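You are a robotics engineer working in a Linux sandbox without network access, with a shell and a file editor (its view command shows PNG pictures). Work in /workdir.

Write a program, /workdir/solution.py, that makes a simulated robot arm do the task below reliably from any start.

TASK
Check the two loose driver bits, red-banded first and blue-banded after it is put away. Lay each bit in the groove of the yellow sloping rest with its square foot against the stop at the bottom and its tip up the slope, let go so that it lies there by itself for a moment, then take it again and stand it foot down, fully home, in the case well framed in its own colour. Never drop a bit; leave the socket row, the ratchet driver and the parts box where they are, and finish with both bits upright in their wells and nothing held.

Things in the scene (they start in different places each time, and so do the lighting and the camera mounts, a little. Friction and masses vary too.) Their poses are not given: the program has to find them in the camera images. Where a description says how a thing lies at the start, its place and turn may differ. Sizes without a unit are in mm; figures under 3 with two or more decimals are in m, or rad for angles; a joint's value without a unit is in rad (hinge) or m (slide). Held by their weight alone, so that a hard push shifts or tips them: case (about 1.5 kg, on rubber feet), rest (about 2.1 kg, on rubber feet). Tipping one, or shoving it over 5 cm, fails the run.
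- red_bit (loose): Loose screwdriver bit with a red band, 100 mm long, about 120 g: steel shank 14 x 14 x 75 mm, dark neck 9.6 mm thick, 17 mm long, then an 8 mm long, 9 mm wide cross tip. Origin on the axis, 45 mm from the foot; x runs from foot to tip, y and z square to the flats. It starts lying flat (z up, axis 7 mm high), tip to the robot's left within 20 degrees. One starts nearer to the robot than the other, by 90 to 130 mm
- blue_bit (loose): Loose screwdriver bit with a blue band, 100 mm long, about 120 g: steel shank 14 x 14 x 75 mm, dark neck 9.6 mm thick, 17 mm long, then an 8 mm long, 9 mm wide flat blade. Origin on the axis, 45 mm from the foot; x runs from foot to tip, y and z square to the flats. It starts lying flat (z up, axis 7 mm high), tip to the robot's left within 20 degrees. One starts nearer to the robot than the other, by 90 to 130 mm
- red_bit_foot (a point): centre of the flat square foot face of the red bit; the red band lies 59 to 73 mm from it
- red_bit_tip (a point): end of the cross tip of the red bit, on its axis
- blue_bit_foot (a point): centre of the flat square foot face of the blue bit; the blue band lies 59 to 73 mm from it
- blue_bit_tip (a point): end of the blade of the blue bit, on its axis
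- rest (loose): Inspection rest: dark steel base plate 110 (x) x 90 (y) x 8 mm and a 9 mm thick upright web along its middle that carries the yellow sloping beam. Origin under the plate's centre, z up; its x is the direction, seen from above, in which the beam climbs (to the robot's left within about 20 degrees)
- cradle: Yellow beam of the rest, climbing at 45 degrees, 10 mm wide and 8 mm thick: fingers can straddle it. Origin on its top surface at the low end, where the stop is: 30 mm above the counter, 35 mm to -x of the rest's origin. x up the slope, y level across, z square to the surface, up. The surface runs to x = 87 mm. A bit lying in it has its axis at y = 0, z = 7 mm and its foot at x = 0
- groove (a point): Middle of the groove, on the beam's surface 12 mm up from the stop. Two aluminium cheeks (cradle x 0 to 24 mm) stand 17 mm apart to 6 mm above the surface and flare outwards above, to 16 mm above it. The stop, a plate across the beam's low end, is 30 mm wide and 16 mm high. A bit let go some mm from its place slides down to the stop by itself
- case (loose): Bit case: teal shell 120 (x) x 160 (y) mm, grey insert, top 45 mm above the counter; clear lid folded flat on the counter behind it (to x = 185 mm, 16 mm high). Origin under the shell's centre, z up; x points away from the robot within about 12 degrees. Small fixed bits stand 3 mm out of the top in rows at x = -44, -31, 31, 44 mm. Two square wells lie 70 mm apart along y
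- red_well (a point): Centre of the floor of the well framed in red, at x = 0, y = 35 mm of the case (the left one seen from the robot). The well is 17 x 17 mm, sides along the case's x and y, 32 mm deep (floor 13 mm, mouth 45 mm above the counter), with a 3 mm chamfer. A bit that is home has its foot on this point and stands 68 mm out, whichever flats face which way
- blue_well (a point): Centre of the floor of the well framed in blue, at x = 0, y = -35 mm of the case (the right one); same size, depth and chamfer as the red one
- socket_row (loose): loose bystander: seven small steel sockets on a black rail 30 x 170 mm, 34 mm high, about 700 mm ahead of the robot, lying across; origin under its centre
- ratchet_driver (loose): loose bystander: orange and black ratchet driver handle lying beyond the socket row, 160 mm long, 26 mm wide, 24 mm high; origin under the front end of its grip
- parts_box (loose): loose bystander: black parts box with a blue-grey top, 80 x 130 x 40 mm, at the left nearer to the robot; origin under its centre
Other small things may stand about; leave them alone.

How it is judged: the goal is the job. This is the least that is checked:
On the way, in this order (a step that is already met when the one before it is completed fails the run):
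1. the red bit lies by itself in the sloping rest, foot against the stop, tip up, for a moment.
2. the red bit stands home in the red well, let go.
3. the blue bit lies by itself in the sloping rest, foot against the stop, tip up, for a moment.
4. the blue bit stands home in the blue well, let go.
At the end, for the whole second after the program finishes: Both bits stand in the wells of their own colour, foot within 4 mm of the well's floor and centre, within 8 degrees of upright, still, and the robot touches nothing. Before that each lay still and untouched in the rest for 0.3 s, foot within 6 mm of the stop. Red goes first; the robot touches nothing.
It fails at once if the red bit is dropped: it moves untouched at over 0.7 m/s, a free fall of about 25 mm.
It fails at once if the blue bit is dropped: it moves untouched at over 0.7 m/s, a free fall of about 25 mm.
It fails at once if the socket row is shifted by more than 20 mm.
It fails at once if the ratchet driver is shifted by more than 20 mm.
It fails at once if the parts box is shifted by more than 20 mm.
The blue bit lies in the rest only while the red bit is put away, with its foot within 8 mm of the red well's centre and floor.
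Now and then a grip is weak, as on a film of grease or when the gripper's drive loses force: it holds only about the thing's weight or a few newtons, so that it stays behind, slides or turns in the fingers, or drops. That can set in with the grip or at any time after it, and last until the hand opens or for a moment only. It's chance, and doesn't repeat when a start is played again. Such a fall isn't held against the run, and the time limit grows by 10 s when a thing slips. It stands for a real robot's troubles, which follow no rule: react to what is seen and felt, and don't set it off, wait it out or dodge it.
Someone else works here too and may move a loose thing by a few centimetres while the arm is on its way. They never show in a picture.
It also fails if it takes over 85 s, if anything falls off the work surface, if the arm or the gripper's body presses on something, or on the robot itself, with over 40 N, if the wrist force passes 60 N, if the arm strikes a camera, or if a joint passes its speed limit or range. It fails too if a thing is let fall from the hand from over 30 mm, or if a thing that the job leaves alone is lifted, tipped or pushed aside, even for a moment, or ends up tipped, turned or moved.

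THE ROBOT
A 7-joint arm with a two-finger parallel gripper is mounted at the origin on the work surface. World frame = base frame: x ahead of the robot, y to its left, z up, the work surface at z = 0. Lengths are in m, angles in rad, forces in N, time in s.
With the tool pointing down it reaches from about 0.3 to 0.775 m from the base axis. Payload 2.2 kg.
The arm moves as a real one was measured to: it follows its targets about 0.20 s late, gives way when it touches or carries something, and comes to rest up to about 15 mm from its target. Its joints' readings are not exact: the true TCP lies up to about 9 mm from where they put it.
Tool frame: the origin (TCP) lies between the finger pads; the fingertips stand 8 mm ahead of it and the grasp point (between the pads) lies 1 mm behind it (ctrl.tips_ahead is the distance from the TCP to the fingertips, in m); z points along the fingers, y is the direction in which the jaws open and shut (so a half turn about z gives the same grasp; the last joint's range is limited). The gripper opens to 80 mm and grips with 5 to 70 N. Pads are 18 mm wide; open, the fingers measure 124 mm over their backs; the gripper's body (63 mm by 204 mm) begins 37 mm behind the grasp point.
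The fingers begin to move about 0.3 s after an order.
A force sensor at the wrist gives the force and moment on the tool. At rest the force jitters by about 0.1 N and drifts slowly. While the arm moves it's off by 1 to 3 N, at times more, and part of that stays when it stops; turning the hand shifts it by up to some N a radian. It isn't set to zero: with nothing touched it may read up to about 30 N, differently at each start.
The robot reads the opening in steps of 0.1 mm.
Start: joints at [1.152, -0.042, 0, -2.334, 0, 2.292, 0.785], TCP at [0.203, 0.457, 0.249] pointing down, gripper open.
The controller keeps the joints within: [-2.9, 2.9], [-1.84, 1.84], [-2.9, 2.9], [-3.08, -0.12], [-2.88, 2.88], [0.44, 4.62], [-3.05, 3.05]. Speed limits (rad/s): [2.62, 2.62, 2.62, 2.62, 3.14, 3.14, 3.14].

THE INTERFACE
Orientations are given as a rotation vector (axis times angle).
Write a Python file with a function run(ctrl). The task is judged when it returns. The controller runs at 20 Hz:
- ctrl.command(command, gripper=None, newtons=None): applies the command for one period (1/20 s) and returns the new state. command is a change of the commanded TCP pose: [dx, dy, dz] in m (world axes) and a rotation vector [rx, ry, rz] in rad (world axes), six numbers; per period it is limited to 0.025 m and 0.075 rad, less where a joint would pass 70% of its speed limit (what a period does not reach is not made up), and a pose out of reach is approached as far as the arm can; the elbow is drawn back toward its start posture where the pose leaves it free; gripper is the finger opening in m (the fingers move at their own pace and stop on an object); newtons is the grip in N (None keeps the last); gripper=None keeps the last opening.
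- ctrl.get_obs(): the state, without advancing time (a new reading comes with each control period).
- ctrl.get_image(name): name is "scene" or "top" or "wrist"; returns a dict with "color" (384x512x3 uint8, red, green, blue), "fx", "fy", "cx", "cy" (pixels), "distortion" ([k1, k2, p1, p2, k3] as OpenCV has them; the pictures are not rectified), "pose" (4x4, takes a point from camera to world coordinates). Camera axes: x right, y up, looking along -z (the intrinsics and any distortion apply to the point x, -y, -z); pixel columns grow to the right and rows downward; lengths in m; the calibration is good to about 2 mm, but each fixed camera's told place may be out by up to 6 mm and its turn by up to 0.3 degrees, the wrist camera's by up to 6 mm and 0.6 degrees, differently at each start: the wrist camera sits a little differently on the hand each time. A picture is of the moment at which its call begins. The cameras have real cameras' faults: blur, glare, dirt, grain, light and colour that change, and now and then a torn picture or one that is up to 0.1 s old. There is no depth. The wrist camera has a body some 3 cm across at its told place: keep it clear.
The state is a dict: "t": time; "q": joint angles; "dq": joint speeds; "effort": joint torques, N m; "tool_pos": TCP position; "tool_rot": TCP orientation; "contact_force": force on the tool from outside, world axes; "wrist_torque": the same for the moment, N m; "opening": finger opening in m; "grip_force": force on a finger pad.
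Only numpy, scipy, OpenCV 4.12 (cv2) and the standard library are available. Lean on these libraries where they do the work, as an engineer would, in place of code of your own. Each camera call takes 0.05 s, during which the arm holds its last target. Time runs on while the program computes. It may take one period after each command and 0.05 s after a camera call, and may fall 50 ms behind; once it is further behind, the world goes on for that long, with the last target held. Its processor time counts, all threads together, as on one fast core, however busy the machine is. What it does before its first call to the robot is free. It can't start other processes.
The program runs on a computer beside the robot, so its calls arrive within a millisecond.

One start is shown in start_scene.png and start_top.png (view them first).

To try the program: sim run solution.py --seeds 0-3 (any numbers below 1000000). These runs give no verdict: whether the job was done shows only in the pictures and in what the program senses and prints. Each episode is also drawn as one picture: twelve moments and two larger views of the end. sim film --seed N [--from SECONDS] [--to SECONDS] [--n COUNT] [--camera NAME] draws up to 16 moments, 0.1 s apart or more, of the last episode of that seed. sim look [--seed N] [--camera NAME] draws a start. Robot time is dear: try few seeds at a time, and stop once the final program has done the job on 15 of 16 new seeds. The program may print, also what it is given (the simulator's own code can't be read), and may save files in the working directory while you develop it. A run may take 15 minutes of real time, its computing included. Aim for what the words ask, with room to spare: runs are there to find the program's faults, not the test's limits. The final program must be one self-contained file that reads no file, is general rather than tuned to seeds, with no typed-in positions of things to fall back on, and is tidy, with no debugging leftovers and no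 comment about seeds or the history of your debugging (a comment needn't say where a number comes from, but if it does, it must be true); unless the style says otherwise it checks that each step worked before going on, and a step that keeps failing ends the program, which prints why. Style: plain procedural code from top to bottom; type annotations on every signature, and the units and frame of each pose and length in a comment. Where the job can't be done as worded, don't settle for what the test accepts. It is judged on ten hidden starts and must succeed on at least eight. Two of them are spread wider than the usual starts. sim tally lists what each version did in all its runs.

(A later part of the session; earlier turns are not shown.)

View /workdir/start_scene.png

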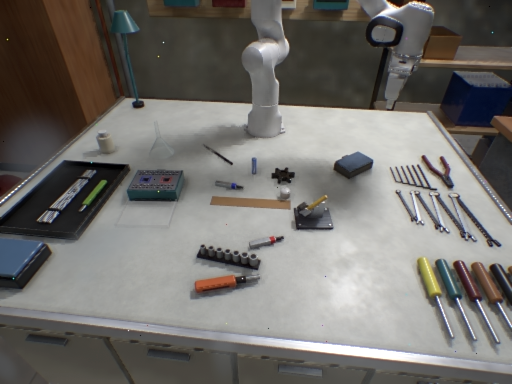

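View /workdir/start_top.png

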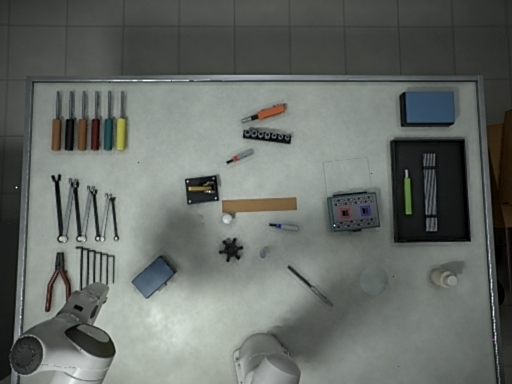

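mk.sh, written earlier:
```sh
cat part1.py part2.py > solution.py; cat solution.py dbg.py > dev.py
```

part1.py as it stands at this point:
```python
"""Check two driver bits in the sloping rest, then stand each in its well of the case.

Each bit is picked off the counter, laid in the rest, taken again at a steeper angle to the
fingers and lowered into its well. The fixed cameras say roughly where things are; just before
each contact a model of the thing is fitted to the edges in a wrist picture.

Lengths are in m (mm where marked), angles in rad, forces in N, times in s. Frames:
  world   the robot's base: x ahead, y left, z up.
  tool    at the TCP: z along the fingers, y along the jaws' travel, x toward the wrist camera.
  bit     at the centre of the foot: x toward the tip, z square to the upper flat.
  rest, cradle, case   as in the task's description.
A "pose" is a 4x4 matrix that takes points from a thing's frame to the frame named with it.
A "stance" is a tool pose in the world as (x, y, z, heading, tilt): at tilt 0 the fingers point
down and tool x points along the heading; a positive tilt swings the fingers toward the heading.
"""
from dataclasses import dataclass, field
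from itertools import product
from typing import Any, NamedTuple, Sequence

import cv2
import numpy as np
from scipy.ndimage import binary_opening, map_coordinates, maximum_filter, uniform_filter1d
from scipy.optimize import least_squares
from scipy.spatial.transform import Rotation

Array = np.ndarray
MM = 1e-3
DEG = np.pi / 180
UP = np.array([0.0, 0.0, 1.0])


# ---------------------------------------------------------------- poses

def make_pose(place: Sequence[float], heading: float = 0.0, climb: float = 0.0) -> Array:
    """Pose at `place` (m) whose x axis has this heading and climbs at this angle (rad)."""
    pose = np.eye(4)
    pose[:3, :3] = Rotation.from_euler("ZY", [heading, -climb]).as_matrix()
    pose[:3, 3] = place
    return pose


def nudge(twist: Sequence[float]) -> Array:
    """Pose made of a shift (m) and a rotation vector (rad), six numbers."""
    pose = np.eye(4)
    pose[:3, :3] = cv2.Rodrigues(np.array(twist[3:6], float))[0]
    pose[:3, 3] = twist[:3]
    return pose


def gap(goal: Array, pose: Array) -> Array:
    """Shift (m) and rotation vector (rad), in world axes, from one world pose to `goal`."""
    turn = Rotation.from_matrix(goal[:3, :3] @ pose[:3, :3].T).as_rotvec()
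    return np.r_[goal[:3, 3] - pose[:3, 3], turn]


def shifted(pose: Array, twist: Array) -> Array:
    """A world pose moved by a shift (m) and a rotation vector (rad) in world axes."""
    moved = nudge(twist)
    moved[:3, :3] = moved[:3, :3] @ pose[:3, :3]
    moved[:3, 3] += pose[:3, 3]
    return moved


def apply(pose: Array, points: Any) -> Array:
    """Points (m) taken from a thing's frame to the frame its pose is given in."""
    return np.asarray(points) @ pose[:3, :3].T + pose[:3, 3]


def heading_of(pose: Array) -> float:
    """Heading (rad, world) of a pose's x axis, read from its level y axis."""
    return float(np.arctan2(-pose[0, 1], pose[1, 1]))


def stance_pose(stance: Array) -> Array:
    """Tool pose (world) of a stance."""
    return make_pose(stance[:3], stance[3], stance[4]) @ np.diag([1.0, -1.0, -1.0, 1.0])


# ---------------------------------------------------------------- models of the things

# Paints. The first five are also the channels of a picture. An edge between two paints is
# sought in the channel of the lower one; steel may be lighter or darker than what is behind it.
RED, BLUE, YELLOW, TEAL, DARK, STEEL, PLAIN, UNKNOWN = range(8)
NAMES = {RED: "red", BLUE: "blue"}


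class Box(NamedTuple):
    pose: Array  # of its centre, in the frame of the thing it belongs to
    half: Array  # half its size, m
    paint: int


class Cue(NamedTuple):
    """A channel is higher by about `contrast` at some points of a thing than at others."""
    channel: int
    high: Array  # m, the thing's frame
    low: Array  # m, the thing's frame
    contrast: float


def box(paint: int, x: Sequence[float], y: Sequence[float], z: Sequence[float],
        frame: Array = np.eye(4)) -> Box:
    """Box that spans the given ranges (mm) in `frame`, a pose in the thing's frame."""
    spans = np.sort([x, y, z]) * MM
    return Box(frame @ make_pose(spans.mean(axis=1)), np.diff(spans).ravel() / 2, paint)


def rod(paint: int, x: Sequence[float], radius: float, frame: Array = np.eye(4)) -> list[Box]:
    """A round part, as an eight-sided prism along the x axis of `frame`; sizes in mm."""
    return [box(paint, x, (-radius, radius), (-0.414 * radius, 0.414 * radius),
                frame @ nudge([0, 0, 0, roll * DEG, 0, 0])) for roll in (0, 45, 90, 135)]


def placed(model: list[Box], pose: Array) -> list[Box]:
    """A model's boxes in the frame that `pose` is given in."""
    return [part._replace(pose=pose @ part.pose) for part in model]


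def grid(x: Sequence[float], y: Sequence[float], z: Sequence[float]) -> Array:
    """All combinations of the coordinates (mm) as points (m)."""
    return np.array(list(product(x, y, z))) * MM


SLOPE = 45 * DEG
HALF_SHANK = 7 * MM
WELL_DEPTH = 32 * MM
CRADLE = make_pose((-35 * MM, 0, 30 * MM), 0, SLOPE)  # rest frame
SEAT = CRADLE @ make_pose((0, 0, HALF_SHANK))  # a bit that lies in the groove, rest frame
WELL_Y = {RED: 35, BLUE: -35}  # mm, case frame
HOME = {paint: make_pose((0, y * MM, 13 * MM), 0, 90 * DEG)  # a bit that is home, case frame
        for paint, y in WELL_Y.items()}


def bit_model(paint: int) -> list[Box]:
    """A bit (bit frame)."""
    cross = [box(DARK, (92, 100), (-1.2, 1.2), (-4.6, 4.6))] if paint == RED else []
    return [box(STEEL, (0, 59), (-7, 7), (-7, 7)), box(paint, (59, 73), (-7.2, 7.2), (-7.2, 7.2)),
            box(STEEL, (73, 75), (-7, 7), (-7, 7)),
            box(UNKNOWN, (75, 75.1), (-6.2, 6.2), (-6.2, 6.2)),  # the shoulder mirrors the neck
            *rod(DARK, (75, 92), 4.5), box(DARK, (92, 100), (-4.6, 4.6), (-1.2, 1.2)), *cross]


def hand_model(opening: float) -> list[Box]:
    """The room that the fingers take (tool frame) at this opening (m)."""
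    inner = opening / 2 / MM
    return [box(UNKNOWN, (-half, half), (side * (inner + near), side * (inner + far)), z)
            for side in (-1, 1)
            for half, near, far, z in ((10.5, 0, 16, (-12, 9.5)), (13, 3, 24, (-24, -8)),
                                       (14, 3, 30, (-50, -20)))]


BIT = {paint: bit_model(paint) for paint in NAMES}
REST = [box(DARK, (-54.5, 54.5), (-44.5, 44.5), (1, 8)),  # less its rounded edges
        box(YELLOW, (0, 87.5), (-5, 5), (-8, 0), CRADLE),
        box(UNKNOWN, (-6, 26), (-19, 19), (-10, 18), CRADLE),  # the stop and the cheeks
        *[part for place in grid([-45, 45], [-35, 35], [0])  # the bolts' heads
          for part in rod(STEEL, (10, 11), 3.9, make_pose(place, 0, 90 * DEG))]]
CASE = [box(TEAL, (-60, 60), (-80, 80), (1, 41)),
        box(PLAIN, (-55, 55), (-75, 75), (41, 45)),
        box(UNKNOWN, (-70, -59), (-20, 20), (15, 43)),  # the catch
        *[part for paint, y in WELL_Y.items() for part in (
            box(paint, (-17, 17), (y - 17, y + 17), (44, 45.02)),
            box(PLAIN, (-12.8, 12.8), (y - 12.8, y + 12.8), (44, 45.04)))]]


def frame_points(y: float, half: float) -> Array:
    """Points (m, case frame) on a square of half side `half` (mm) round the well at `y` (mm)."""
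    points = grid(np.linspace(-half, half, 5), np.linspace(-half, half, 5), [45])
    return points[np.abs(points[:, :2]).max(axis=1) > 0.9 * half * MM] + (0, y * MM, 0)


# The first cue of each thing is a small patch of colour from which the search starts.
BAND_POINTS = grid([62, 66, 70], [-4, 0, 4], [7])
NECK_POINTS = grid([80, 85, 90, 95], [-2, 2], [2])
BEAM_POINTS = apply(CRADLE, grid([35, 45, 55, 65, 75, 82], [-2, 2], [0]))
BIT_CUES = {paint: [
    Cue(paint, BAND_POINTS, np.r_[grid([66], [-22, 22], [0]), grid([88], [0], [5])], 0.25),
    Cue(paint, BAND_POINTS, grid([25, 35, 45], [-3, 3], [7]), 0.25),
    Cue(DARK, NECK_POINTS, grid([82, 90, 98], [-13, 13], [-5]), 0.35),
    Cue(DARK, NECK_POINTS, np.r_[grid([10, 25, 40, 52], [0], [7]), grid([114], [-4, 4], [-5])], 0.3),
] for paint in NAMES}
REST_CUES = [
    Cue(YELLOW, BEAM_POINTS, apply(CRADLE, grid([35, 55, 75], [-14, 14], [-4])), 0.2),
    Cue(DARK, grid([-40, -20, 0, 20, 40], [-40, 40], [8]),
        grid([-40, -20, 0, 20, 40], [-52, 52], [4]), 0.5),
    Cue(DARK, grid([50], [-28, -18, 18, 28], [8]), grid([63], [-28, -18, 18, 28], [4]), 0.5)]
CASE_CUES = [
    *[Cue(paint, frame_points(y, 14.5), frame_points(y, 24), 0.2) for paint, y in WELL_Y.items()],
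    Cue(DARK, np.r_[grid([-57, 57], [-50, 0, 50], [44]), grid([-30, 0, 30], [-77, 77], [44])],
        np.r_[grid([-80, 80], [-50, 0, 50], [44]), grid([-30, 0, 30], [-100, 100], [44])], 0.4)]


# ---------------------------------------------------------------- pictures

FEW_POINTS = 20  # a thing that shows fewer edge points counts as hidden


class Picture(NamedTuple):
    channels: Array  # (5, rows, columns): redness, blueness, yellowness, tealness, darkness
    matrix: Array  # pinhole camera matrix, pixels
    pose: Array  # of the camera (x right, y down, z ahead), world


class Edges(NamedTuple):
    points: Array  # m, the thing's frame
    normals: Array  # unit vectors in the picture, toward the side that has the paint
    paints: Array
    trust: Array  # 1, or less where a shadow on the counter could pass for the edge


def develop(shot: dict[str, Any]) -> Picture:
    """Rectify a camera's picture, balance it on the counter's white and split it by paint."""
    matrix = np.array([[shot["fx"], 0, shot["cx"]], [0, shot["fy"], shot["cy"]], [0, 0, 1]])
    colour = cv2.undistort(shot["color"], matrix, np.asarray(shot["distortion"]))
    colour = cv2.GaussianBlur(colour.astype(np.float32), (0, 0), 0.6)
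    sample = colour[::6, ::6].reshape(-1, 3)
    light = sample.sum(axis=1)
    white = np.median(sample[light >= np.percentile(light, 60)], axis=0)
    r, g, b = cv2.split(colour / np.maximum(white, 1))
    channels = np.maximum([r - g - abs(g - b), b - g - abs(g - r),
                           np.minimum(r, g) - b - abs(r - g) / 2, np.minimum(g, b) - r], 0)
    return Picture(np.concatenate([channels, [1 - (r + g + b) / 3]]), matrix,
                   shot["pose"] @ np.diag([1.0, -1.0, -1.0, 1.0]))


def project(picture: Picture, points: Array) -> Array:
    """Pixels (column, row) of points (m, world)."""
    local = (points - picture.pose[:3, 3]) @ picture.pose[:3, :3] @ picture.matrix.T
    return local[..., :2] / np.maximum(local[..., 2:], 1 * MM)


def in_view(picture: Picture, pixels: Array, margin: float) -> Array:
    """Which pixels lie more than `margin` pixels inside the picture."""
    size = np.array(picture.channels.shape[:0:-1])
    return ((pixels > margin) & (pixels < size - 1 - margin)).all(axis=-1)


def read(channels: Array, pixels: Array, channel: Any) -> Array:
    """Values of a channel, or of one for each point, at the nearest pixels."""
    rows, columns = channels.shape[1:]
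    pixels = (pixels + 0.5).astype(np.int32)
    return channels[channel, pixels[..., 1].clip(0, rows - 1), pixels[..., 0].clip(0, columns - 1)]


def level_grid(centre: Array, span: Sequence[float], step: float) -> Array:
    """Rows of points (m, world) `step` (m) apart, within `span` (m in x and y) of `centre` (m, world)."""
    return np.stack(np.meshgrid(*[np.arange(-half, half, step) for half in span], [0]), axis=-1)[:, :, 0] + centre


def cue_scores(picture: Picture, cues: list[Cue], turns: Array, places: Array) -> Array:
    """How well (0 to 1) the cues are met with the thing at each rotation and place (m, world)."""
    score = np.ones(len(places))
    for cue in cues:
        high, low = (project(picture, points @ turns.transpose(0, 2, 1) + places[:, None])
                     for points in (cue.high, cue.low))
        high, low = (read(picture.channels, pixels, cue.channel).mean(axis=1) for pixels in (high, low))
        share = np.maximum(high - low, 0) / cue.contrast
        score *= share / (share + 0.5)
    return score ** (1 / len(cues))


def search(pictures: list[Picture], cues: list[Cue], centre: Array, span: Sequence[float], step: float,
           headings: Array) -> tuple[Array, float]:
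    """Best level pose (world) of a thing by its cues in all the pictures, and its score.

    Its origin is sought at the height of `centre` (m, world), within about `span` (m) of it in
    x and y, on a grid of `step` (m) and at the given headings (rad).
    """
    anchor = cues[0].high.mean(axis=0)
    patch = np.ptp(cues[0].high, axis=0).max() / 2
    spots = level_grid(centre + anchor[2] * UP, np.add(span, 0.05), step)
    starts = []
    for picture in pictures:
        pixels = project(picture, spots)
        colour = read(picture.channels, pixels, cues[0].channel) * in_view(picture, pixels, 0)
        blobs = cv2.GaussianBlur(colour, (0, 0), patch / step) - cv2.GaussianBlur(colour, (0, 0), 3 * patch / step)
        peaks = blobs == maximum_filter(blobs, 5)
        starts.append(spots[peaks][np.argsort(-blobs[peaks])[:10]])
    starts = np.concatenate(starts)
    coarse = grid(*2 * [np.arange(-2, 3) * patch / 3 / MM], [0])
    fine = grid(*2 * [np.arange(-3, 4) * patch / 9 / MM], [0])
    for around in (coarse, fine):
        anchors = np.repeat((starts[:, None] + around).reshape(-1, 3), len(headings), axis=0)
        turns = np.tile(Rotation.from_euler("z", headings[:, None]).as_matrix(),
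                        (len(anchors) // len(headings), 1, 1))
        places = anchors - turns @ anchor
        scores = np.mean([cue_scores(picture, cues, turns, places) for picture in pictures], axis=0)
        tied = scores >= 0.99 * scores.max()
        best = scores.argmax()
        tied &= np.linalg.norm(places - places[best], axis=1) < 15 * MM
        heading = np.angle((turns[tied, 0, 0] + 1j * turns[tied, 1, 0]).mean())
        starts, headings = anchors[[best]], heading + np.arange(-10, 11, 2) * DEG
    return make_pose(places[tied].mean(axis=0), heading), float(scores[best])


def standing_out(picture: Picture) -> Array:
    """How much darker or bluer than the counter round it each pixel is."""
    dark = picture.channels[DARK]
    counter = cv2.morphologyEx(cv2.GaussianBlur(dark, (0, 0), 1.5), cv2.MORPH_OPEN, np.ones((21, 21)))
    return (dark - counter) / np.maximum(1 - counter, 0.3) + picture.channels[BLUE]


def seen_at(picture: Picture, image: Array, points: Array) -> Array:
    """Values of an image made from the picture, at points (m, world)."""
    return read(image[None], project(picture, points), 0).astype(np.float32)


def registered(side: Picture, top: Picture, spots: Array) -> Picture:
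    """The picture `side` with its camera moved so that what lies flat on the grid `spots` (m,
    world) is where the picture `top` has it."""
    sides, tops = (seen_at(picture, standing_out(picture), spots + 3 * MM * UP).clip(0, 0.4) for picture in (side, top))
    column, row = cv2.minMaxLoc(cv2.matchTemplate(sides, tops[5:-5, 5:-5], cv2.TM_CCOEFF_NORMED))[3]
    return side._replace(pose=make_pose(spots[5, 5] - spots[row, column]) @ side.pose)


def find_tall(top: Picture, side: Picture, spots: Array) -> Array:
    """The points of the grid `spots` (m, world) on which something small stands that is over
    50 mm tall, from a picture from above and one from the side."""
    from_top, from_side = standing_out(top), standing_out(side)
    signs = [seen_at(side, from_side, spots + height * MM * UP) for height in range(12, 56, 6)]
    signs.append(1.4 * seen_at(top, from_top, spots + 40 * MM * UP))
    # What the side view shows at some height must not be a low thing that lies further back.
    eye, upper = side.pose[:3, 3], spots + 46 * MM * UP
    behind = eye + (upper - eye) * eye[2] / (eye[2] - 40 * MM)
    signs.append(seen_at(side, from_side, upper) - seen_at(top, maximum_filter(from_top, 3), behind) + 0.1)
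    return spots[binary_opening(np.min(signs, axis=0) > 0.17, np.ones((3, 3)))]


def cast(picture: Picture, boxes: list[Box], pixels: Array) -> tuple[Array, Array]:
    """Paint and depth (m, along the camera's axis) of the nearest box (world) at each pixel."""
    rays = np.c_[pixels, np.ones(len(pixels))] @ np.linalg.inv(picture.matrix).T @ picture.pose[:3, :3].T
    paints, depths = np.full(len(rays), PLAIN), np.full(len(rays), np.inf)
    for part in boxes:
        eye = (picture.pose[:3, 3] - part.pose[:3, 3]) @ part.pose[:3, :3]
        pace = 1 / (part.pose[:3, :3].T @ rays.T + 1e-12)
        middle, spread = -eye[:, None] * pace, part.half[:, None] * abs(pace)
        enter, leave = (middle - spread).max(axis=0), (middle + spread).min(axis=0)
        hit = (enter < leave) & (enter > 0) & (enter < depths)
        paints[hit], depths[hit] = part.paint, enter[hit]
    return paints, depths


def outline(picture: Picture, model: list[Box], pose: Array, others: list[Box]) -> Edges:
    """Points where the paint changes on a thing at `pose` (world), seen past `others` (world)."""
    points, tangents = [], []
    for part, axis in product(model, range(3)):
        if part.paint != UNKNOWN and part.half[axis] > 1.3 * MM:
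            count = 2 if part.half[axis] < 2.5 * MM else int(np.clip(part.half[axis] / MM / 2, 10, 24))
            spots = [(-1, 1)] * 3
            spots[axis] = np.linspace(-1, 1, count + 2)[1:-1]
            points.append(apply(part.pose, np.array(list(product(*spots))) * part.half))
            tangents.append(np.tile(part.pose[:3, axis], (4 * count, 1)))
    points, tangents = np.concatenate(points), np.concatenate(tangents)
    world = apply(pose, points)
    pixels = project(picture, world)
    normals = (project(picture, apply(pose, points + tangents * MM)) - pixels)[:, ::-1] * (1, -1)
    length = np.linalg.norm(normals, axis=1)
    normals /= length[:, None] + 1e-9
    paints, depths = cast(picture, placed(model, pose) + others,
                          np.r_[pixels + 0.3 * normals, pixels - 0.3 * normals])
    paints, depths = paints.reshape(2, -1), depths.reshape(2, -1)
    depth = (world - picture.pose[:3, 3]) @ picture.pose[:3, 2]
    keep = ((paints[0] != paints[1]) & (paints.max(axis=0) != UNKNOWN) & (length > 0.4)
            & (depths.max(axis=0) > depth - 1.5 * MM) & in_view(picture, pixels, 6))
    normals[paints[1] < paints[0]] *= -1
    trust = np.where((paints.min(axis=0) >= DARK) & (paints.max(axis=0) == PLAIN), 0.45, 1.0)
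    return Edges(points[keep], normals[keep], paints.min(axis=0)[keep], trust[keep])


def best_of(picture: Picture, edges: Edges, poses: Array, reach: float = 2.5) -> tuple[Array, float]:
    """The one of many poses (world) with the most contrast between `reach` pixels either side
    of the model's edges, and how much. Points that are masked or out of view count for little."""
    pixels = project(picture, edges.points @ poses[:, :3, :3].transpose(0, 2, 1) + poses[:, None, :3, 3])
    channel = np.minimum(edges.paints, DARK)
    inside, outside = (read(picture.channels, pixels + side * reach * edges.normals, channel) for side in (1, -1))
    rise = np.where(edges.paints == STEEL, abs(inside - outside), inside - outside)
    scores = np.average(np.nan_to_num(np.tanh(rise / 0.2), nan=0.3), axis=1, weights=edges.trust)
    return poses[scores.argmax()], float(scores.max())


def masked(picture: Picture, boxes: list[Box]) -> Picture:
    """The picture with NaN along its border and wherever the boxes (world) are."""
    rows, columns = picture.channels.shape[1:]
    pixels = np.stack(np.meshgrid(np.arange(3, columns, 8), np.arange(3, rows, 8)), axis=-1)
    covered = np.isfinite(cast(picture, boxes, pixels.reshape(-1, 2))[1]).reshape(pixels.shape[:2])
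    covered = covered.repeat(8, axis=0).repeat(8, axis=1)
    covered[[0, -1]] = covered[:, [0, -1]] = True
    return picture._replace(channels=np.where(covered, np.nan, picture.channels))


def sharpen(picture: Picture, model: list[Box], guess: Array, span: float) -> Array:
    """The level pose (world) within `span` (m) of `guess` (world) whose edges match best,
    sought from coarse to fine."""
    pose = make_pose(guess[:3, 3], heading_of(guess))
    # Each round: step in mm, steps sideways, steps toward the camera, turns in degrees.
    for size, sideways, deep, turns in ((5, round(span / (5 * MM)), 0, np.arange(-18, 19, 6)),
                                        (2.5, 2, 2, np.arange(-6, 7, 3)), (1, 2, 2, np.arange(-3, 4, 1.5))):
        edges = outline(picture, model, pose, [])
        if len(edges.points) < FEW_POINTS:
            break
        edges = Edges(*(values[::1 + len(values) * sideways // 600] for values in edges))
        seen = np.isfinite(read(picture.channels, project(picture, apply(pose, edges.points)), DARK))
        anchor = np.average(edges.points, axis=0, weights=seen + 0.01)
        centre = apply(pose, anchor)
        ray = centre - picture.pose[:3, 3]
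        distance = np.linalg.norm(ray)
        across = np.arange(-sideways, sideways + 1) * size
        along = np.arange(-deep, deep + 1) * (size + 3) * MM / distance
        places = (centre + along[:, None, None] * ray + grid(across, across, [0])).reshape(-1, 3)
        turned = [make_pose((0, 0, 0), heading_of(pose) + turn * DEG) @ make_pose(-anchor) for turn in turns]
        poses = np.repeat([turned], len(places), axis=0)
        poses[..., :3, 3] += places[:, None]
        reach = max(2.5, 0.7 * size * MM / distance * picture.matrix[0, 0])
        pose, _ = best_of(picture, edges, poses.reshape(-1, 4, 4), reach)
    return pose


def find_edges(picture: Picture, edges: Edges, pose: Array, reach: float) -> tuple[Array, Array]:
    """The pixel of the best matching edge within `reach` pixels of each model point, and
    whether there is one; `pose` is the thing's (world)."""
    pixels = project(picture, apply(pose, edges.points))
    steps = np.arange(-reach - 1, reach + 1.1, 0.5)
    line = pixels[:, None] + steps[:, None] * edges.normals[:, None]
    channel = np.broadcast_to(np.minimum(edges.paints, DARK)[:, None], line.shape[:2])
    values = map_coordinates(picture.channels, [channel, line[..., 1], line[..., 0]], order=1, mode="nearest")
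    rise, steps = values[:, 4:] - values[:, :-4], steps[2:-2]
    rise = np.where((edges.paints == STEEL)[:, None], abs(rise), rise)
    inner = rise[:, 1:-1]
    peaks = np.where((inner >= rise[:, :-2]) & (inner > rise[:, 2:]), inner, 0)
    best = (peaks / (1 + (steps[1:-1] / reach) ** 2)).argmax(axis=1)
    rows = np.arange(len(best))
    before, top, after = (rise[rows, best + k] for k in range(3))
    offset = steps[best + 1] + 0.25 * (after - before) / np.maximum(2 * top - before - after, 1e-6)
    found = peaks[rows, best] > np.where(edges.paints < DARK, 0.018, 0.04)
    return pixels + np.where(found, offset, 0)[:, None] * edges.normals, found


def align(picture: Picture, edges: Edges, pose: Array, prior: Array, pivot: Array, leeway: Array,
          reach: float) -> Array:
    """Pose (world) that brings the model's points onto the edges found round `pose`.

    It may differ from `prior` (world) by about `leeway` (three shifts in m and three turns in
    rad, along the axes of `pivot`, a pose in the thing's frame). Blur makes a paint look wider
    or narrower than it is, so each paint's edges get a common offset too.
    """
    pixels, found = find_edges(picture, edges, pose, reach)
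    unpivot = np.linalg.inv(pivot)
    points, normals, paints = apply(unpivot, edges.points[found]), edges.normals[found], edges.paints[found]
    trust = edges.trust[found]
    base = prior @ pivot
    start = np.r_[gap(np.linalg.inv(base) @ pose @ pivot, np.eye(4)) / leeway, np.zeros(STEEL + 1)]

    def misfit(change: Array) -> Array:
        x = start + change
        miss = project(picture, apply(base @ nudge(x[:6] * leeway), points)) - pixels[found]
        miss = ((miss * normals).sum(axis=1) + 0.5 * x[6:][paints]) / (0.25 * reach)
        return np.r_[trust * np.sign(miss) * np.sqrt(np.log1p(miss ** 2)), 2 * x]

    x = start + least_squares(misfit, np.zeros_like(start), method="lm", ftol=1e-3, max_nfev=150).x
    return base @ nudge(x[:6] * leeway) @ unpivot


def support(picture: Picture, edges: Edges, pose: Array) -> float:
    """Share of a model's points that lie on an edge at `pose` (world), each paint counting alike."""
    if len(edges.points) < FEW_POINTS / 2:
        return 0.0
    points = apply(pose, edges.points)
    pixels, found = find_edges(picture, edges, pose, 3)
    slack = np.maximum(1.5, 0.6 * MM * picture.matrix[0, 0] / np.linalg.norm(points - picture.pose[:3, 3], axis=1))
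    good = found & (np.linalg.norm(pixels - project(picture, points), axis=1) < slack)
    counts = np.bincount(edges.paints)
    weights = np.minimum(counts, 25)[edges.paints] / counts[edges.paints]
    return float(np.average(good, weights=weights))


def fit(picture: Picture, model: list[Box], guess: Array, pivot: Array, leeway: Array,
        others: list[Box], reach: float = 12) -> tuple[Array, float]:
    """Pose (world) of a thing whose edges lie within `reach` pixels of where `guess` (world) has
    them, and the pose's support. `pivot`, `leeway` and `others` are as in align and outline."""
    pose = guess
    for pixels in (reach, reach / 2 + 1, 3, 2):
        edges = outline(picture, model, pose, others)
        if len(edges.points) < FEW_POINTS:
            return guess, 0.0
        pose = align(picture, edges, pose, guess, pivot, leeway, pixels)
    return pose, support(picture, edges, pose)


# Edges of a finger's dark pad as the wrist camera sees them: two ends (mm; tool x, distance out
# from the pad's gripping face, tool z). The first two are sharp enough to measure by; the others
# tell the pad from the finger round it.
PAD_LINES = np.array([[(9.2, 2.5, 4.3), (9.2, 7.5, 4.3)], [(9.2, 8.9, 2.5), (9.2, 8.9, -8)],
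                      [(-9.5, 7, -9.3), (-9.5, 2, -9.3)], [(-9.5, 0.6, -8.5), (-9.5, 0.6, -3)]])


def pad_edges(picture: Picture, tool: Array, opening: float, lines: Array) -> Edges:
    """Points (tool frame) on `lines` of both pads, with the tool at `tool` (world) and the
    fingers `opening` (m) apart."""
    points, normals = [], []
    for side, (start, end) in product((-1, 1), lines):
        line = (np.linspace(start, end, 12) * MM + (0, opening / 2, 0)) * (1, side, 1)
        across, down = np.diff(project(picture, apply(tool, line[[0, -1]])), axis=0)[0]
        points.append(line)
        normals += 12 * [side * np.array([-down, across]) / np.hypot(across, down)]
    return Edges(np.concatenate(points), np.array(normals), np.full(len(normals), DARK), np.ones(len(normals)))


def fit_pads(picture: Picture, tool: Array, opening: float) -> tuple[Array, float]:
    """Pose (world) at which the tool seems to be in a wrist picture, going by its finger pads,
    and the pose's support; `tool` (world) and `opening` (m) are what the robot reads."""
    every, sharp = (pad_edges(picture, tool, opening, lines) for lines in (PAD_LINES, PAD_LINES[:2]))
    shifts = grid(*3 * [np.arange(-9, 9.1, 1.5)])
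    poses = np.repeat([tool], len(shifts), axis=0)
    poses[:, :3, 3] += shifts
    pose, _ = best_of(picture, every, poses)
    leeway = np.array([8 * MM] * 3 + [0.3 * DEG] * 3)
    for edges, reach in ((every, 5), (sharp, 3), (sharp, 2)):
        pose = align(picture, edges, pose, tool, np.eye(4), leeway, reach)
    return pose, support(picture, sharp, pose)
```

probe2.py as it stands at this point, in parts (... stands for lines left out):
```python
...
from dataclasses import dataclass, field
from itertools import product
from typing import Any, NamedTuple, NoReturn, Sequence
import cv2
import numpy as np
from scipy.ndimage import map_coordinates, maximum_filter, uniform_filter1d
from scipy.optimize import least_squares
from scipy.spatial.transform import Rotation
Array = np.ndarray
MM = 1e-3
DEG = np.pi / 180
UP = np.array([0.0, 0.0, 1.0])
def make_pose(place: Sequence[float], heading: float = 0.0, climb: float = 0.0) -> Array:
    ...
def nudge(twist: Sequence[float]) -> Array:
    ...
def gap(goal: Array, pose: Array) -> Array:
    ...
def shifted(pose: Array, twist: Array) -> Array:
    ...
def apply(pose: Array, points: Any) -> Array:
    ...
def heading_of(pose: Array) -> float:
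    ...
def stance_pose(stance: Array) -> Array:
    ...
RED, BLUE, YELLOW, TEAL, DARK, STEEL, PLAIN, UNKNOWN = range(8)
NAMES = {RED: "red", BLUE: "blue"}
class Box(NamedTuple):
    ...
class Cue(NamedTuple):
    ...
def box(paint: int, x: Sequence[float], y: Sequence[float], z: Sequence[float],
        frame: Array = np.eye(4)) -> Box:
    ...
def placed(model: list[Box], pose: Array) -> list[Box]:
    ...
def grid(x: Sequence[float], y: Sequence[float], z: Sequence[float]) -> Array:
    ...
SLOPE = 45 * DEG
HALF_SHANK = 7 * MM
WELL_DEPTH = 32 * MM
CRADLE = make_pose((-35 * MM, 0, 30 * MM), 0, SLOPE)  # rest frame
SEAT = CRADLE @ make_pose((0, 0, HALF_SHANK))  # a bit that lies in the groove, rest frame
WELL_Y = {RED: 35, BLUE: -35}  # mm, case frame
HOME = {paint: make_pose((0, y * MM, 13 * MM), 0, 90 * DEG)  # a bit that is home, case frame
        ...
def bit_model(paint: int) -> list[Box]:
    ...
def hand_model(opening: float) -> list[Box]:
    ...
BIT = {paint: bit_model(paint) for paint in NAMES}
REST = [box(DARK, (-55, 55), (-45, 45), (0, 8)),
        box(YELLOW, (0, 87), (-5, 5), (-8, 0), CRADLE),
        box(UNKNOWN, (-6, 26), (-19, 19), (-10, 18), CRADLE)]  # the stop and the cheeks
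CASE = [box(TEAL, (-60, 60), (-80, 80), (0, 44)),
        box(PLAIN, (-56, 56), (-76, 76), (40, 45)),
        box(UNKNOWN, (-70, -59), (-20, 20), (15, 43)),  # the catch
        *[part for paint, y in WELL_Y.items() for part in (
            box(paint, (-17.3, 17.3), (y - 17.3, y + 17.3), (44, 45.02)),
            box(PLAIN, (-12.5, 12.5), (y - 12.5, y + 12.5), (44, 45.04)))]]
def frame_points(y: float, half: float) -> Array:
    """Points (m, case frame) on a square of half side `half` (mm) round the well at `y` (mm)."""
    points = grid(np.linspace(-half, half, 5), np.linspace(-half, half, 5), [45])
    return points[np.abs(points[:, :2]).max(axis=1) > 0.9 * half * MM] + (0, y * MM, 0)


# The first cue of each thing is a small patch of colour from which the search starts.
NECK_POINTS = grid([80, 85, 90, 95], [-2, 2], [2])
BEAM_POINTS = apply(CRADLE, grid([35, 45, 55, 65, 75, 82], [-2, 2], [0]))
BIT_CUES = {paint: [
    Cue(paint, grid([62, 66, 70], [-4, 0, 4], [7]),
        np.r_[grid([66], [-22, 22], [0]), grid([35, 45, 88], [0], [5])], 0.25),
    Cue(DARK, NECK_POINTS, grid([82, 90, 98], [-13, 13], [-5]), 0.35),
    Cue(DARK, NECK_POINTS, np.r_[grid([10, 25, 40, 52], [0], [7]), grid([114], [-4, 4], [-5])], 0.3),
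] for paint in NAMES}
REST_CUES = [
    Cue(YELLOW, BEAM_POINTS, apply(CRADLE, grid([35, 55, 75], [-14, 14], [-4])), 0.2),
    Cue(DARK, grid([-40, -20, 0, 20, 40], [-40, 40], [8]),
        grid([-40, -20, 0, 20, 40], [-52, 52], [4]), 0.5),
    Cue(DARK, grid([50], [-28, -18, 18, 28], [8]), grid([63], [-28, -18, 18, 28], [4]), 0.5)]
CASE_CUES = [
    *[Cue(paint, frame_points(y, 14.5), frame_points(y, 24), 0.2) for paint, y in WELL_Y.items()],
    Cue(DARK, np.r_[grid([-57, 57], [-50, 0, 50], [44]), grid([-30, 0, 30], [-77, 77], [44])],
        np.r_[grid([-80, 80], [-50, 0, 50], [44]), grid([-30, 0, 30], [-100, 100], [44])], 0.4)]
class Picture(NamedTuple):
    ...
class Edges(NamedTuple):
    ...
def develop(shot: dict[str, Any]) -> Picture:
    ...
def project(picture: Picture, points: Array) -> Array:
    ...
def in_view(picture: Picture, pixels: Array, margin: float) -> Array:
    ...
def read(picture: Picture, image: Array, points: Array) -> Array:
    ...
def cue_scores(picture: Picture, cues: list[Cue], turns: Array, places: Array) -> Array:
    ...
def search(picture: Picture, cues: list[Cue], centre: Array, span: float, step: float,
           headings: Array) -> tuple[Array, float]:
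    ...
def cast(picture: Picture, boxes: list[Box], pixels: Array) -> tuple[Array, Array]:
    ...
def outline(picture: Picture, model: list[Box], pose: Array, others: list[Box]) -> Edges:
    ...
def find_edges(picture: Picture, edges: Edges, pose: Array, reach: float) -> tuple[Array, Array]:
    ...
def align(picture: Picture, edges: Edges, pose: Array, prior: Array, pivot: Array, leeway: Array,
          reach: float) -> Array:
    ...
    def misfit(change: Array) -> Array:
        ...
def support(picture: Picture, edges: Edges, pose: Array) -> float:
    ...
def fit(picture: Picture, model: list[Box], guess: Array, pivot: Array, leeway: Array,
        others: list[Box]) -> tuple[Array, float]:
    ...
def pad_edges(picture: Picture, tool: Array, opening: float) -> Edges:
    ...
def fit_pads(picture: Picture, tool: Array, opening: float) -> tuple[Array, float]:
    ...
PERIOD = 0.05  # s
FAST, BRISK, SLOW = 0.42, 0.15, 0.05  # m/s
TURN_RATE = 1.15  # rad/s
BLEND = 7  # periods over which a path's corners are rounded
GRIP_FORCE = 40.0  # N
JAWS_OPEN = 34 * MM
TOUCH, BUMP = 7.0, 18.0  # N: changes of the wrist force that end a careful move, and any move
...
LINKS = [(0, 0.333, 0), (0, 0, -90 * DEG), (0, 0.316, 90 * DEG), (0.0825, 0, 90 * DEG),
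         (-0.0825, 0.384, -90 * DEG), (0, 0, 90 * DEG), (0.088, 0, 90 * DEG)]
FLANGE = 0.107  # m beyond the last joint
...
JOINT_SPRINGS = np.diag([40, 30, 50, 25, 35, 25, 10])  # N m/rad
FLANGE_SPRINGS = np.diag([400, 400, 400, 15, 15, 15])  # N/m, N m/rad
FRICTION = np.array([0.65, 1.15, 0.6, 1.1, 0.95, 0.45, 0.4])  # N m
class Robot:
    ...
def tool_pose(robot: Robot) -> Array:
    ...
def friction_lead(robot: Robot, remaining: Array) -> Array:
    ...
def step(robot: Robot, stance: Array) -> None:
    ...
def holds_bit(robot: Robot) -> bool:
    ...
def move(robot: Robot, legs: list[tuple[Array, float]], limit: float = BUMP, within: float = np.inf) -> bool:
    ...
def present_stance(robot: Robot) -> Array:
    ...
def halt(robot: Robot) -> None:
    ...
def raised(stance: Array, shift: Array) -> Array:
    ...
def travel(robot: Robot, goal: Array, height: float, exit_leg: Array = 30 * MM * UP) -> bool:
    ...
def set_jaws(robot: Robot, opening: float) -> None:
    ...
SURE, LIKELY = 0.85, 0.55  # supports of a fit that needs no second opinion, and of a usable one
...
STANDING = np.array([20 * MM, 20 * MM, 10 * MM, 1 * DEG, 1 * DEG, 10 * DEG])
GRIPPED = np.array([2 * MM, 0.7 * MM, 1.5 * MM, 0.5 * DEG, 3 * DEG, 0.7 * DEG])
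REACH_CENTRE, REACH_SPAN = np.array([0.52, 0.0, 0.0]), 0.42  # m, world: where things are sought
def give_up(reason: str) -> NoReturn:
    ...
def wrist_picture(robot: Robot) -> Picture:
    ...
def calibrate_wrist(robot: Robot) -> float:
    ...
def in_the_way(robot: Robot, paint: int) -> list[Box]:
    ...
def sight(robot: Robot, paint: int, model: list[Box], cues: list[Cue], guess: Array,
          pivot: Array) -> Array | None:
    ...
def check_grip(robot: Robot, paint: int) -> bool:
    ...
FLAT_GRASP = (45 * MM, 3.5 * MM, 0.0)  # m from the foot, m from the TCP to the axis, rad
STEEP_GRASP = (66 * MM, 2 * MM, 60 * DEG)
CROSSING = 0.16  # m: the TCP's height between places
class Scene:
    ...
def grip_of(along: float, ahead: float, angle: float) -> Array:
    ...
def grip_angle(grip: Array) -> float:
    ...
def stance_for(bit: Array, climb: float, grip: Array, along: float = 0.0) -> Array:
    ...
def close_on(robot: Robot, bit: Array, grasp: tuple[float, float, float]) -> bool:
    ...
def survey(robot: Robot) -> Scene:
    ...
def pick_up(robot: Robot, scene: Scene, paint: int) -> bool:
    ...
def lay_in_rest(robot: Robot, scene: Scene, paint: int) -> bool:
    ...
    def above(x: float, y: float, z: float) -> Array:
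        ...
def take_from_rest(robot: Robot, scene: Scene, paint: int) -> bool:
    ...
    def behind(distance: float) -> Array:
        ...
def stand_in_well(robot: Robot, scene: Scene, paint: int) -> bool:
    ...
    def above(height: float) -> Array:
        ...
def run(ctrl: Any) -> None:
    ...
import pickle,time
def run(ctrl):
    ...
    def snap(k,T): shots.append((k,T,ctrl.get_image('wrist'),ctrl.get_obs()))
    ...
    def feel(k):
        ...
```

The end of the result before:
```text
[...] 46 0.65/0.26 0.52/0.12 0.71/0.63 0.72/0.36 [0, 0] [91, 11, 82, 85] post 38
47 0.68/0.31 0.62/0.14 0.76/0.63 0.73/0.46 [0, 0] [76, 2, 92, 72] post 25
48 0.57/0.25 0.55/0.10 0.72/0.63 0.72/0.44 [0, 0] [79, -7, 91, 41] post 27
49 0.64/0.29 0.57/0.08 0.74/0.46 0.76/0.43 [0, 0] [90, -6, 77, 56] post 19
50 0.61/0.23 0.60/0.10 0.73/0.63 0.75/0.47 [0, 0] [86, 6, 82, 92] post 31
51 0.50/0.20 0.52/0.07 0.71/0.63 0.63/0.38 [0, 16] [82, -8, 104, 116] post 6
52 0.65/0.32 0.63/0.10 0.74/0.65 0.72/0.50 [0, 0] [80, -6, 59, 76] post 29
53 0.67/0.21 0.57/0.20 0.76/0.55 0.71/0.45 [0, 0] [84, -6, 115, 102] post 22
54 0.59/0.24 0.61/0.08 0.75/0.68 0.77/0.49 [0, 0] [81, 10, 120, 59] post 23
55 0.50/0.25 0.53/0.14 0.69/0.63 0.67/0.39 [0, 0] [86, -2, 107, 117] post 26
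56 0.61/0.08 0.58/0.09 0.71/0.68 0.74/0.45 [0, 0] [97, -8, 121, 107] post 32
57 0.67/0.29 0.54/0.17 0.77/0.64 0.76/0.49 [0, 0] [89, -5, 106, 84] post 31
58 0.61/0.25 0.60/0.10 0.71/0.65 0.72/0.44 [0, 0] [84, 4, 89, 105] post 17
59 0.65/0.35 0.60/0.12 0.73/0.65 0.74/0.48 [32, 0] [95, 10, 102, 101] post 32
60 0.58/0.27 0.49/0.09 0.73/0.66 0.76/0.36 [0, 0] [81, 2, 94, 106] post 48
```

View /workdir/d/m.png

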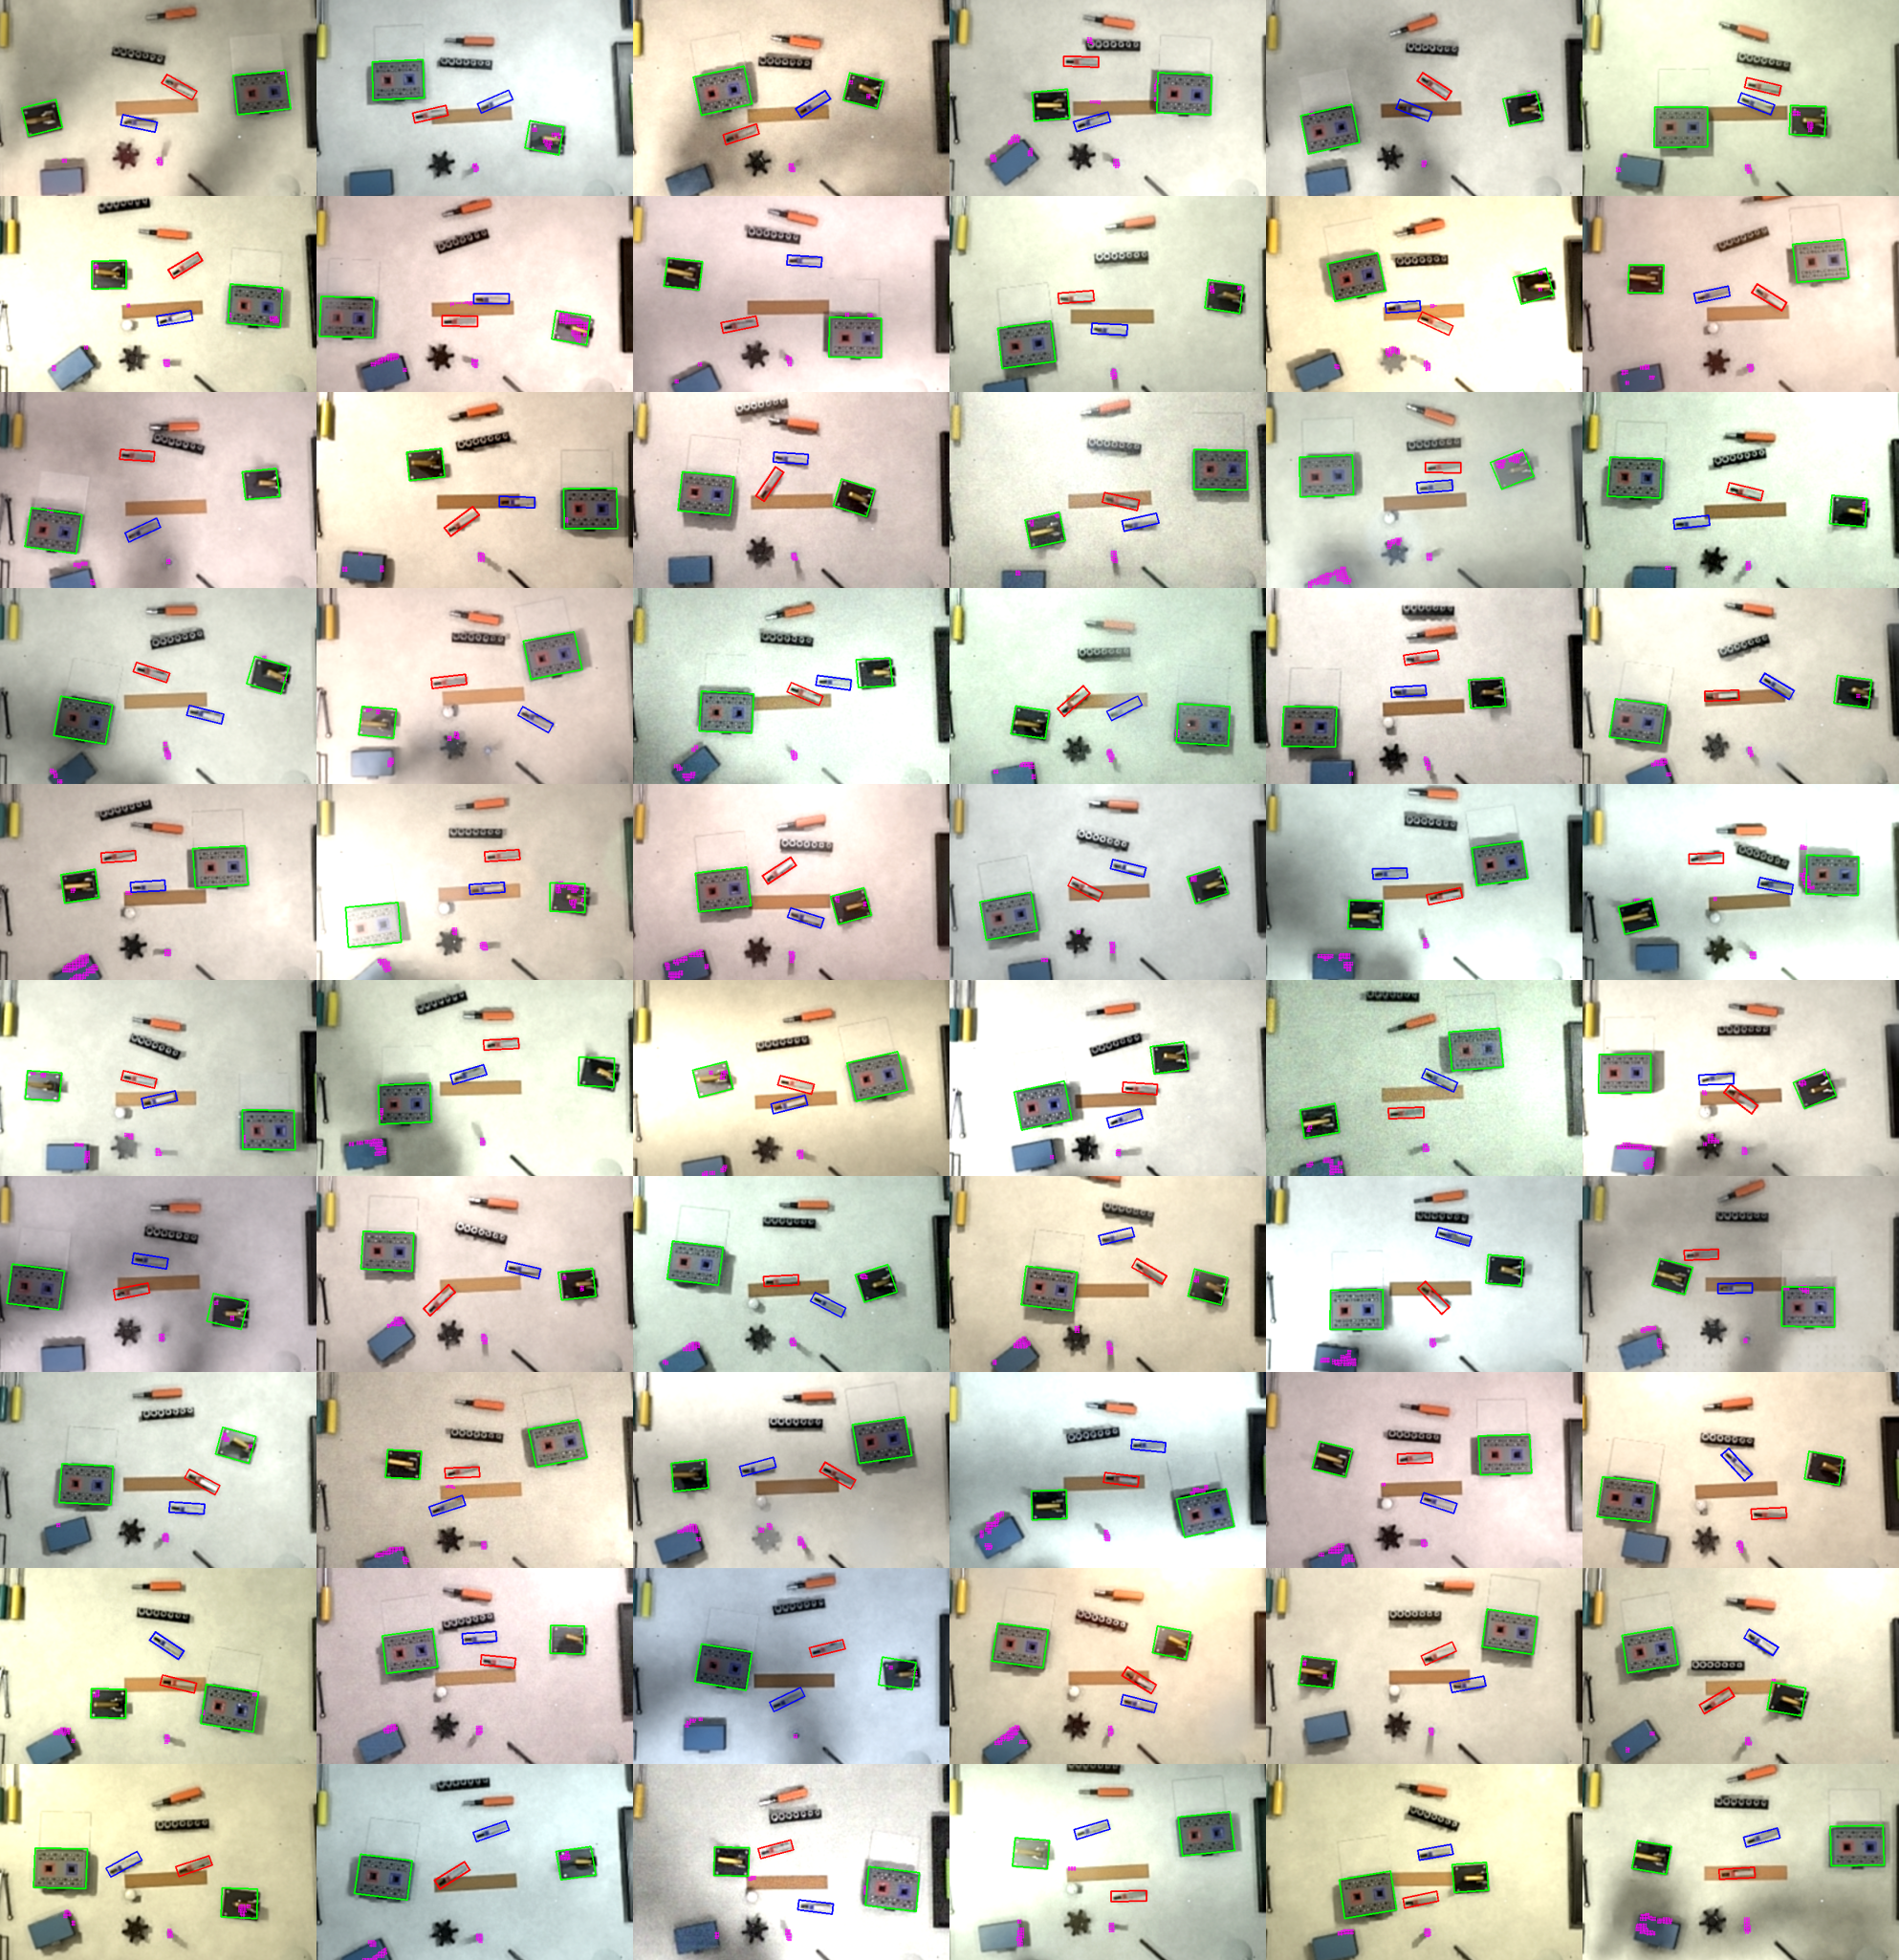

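```bash
cd /workdir && python3 - <<'E'
s=open('part1.py').read()
s=s.replace('''    Cue(paint, BAND_POINTS, np.r_[grid([66], [-22, 22], [0]), grid([88], [0], [5])], 0.25),
    Cue(paint, BAND_POINTS, grid([25, 35, 45], [-3, 3], [7]), 0.25),
''','''    Cue(paint, grid([62, 66, 70], [-4, 0, 4], [7]),
        np.r_[grid([42, 54, 66, 78, 90], [-26, 26], [5]), grid([36, 94], [-14, 0, 14], [5])], 0.25, True),
''').replace("BAND_POINTS = grid([62, 66, 70], [-4, 0, 4], [7])\n","")
s=s.replace("    contrast: float\n","    contrast: float\n    strict: bool = False  # whether each low point counts, not only their mean\n")
s=s.replace('''        high, low = (read(picture.channels, pixels, cue.channel).mean(axis=1) for pixels in (high, low))
        share = np.maximum(high - low, 0) / cue.contrast
''','''        high, low = (read(picture.channels, pixels, cue.channel) for pixels in (high, low))
        share = np.maximum(high.mean(axis=1) - (low.max(axis=1) if cue.strict else low.mean(axis=1)), 0) / cue.contrast
''')
open('part1.py','w').write(s)
E
sh mk.sh; OMP_NUM_THREADS=1 python3 cg2.py | cut -d' ' -f1,4,5,10,11 | paste - - -
```

```text
1 0.76/0.37 0.74/0.27 60, 76]	2 0.74/0.49 0.72/0.41 102, 108]	3 0.66/0.44 0.70/0.39 107, 119]
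4 0.77/0.25 0.75/0.44 88, 106]	5 0.77/0.34 0.67/0.35 56, 71]	6 0.75/0.46 0.73/0.29 72, 70]
7 0.75/0.40 0.76/0.33 118, 97]	8 0.74/0.50 0.73/0.45 88, 89]	9 0.73/0.40 0.74/0.53 101, 88]
10 0.72/0.29 0.72/0.35 95, 88]	11 0.73/0.49 0.75/0.41 63, 91]	12 0.73/0.31 0.71/0.38 58, 101]
13 0.73/0.35 0.70/0.33 85, 116]	14 0.74/0.39 0.67/0.26 131, 88]	15 0.74/0.37 0.76/0.35 147, 87]
16 0.67/0.39 0.70/0.34 76, 100]	17 0.74/0.25 0.72/0.36 88, 92]	18 0.77/0.35 0.73/0.40 77, 93]
19 0.75/0.27 0.71/0.36 71, 76]	20 0.74/0.33 0.73/0.23 95, 58]	21 0.77/0.39 0.75/0.33 64, 79]
22 0.69/0.27 0.65/0.31 131, 116]	23 0.76/0.35 0.75/0.34 97, 104]	24 0.67/0.37 0.74/0.35 91, 48]
25 0.76/0.39 0.73/0.38 91, 89]	26 0.76/0.31 0.71/0.33 91, 88]	27 0.73/0.34 0.72/0.34 121, 72]
28 0.73/0.32 0.74/0.39 62, 75]	29 0.65/0.31 0.72/0.51 102, 91]	30 0.75/0.30 0.74/0.40 89, 77]
31 0.76/0.29 0.72/0.33 76, 103]	32 0.75/0.37 0.72/0.27 93, 106]	33 0.77/0.40 0.72/0.27 79, 101]
34 0.73/0.33 0.73/0.28 85, 104]	35 0.74/0.36 0.73/0.40 89, 73]	36 0.75/0.24 0.76/0.25 57, 91]
37 0.71/0.35 0.69/0.24 101, 80]	38 0.73/0.36 0.75/0.33 131, 75]	39 0.70/0.42 0.73/0.35 90, 56]
40 0.75/0.36 0.75/0.36 44, 106]	41 0.71/0.30 0.73/0.25 45, 76]	42 0.72/0.24 0.67/0.23 93, 92]
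43 0.75/0.23 0.74/0.43 62, 89]	44 0.76/0.36 0.72/0.34 89, 107]	45 0.72/0.25 0.71/0.19 58, 104]
46 0.72/0.38 0.74/0.43 82, 84]	47 0.77/0.43 0.73/0.40 91, 73]	48 0.72/0.25 0.73/0.38 92, 42]
49 0.74/0.24 0.77/0.29 79, 56]	50 0.73/0.33 0.75/0.46 82, 92]	51 0.73/0.30 0.66/0.40 105, 116]
52 0.73/0.30 0.72/0.42 59, 80]	53 0.77/0.34 0.71/0.30 115, 100]	54 0.75/0.35 0.78/0.42 122, 60]
55 0.69/0.22 0.68/0.29 107, 117]	56 0.71/0.28 0.76/0.41 122, 108]	57 0.78/0.34 0.77/0.44 106, 86]
58 0.72/0.30 0.73/0.31 89, 102]	59 0.74/0.42 0.75/0.39 102, 102]	60 0.72/0.24 0.77/0.33 96, 105]
```

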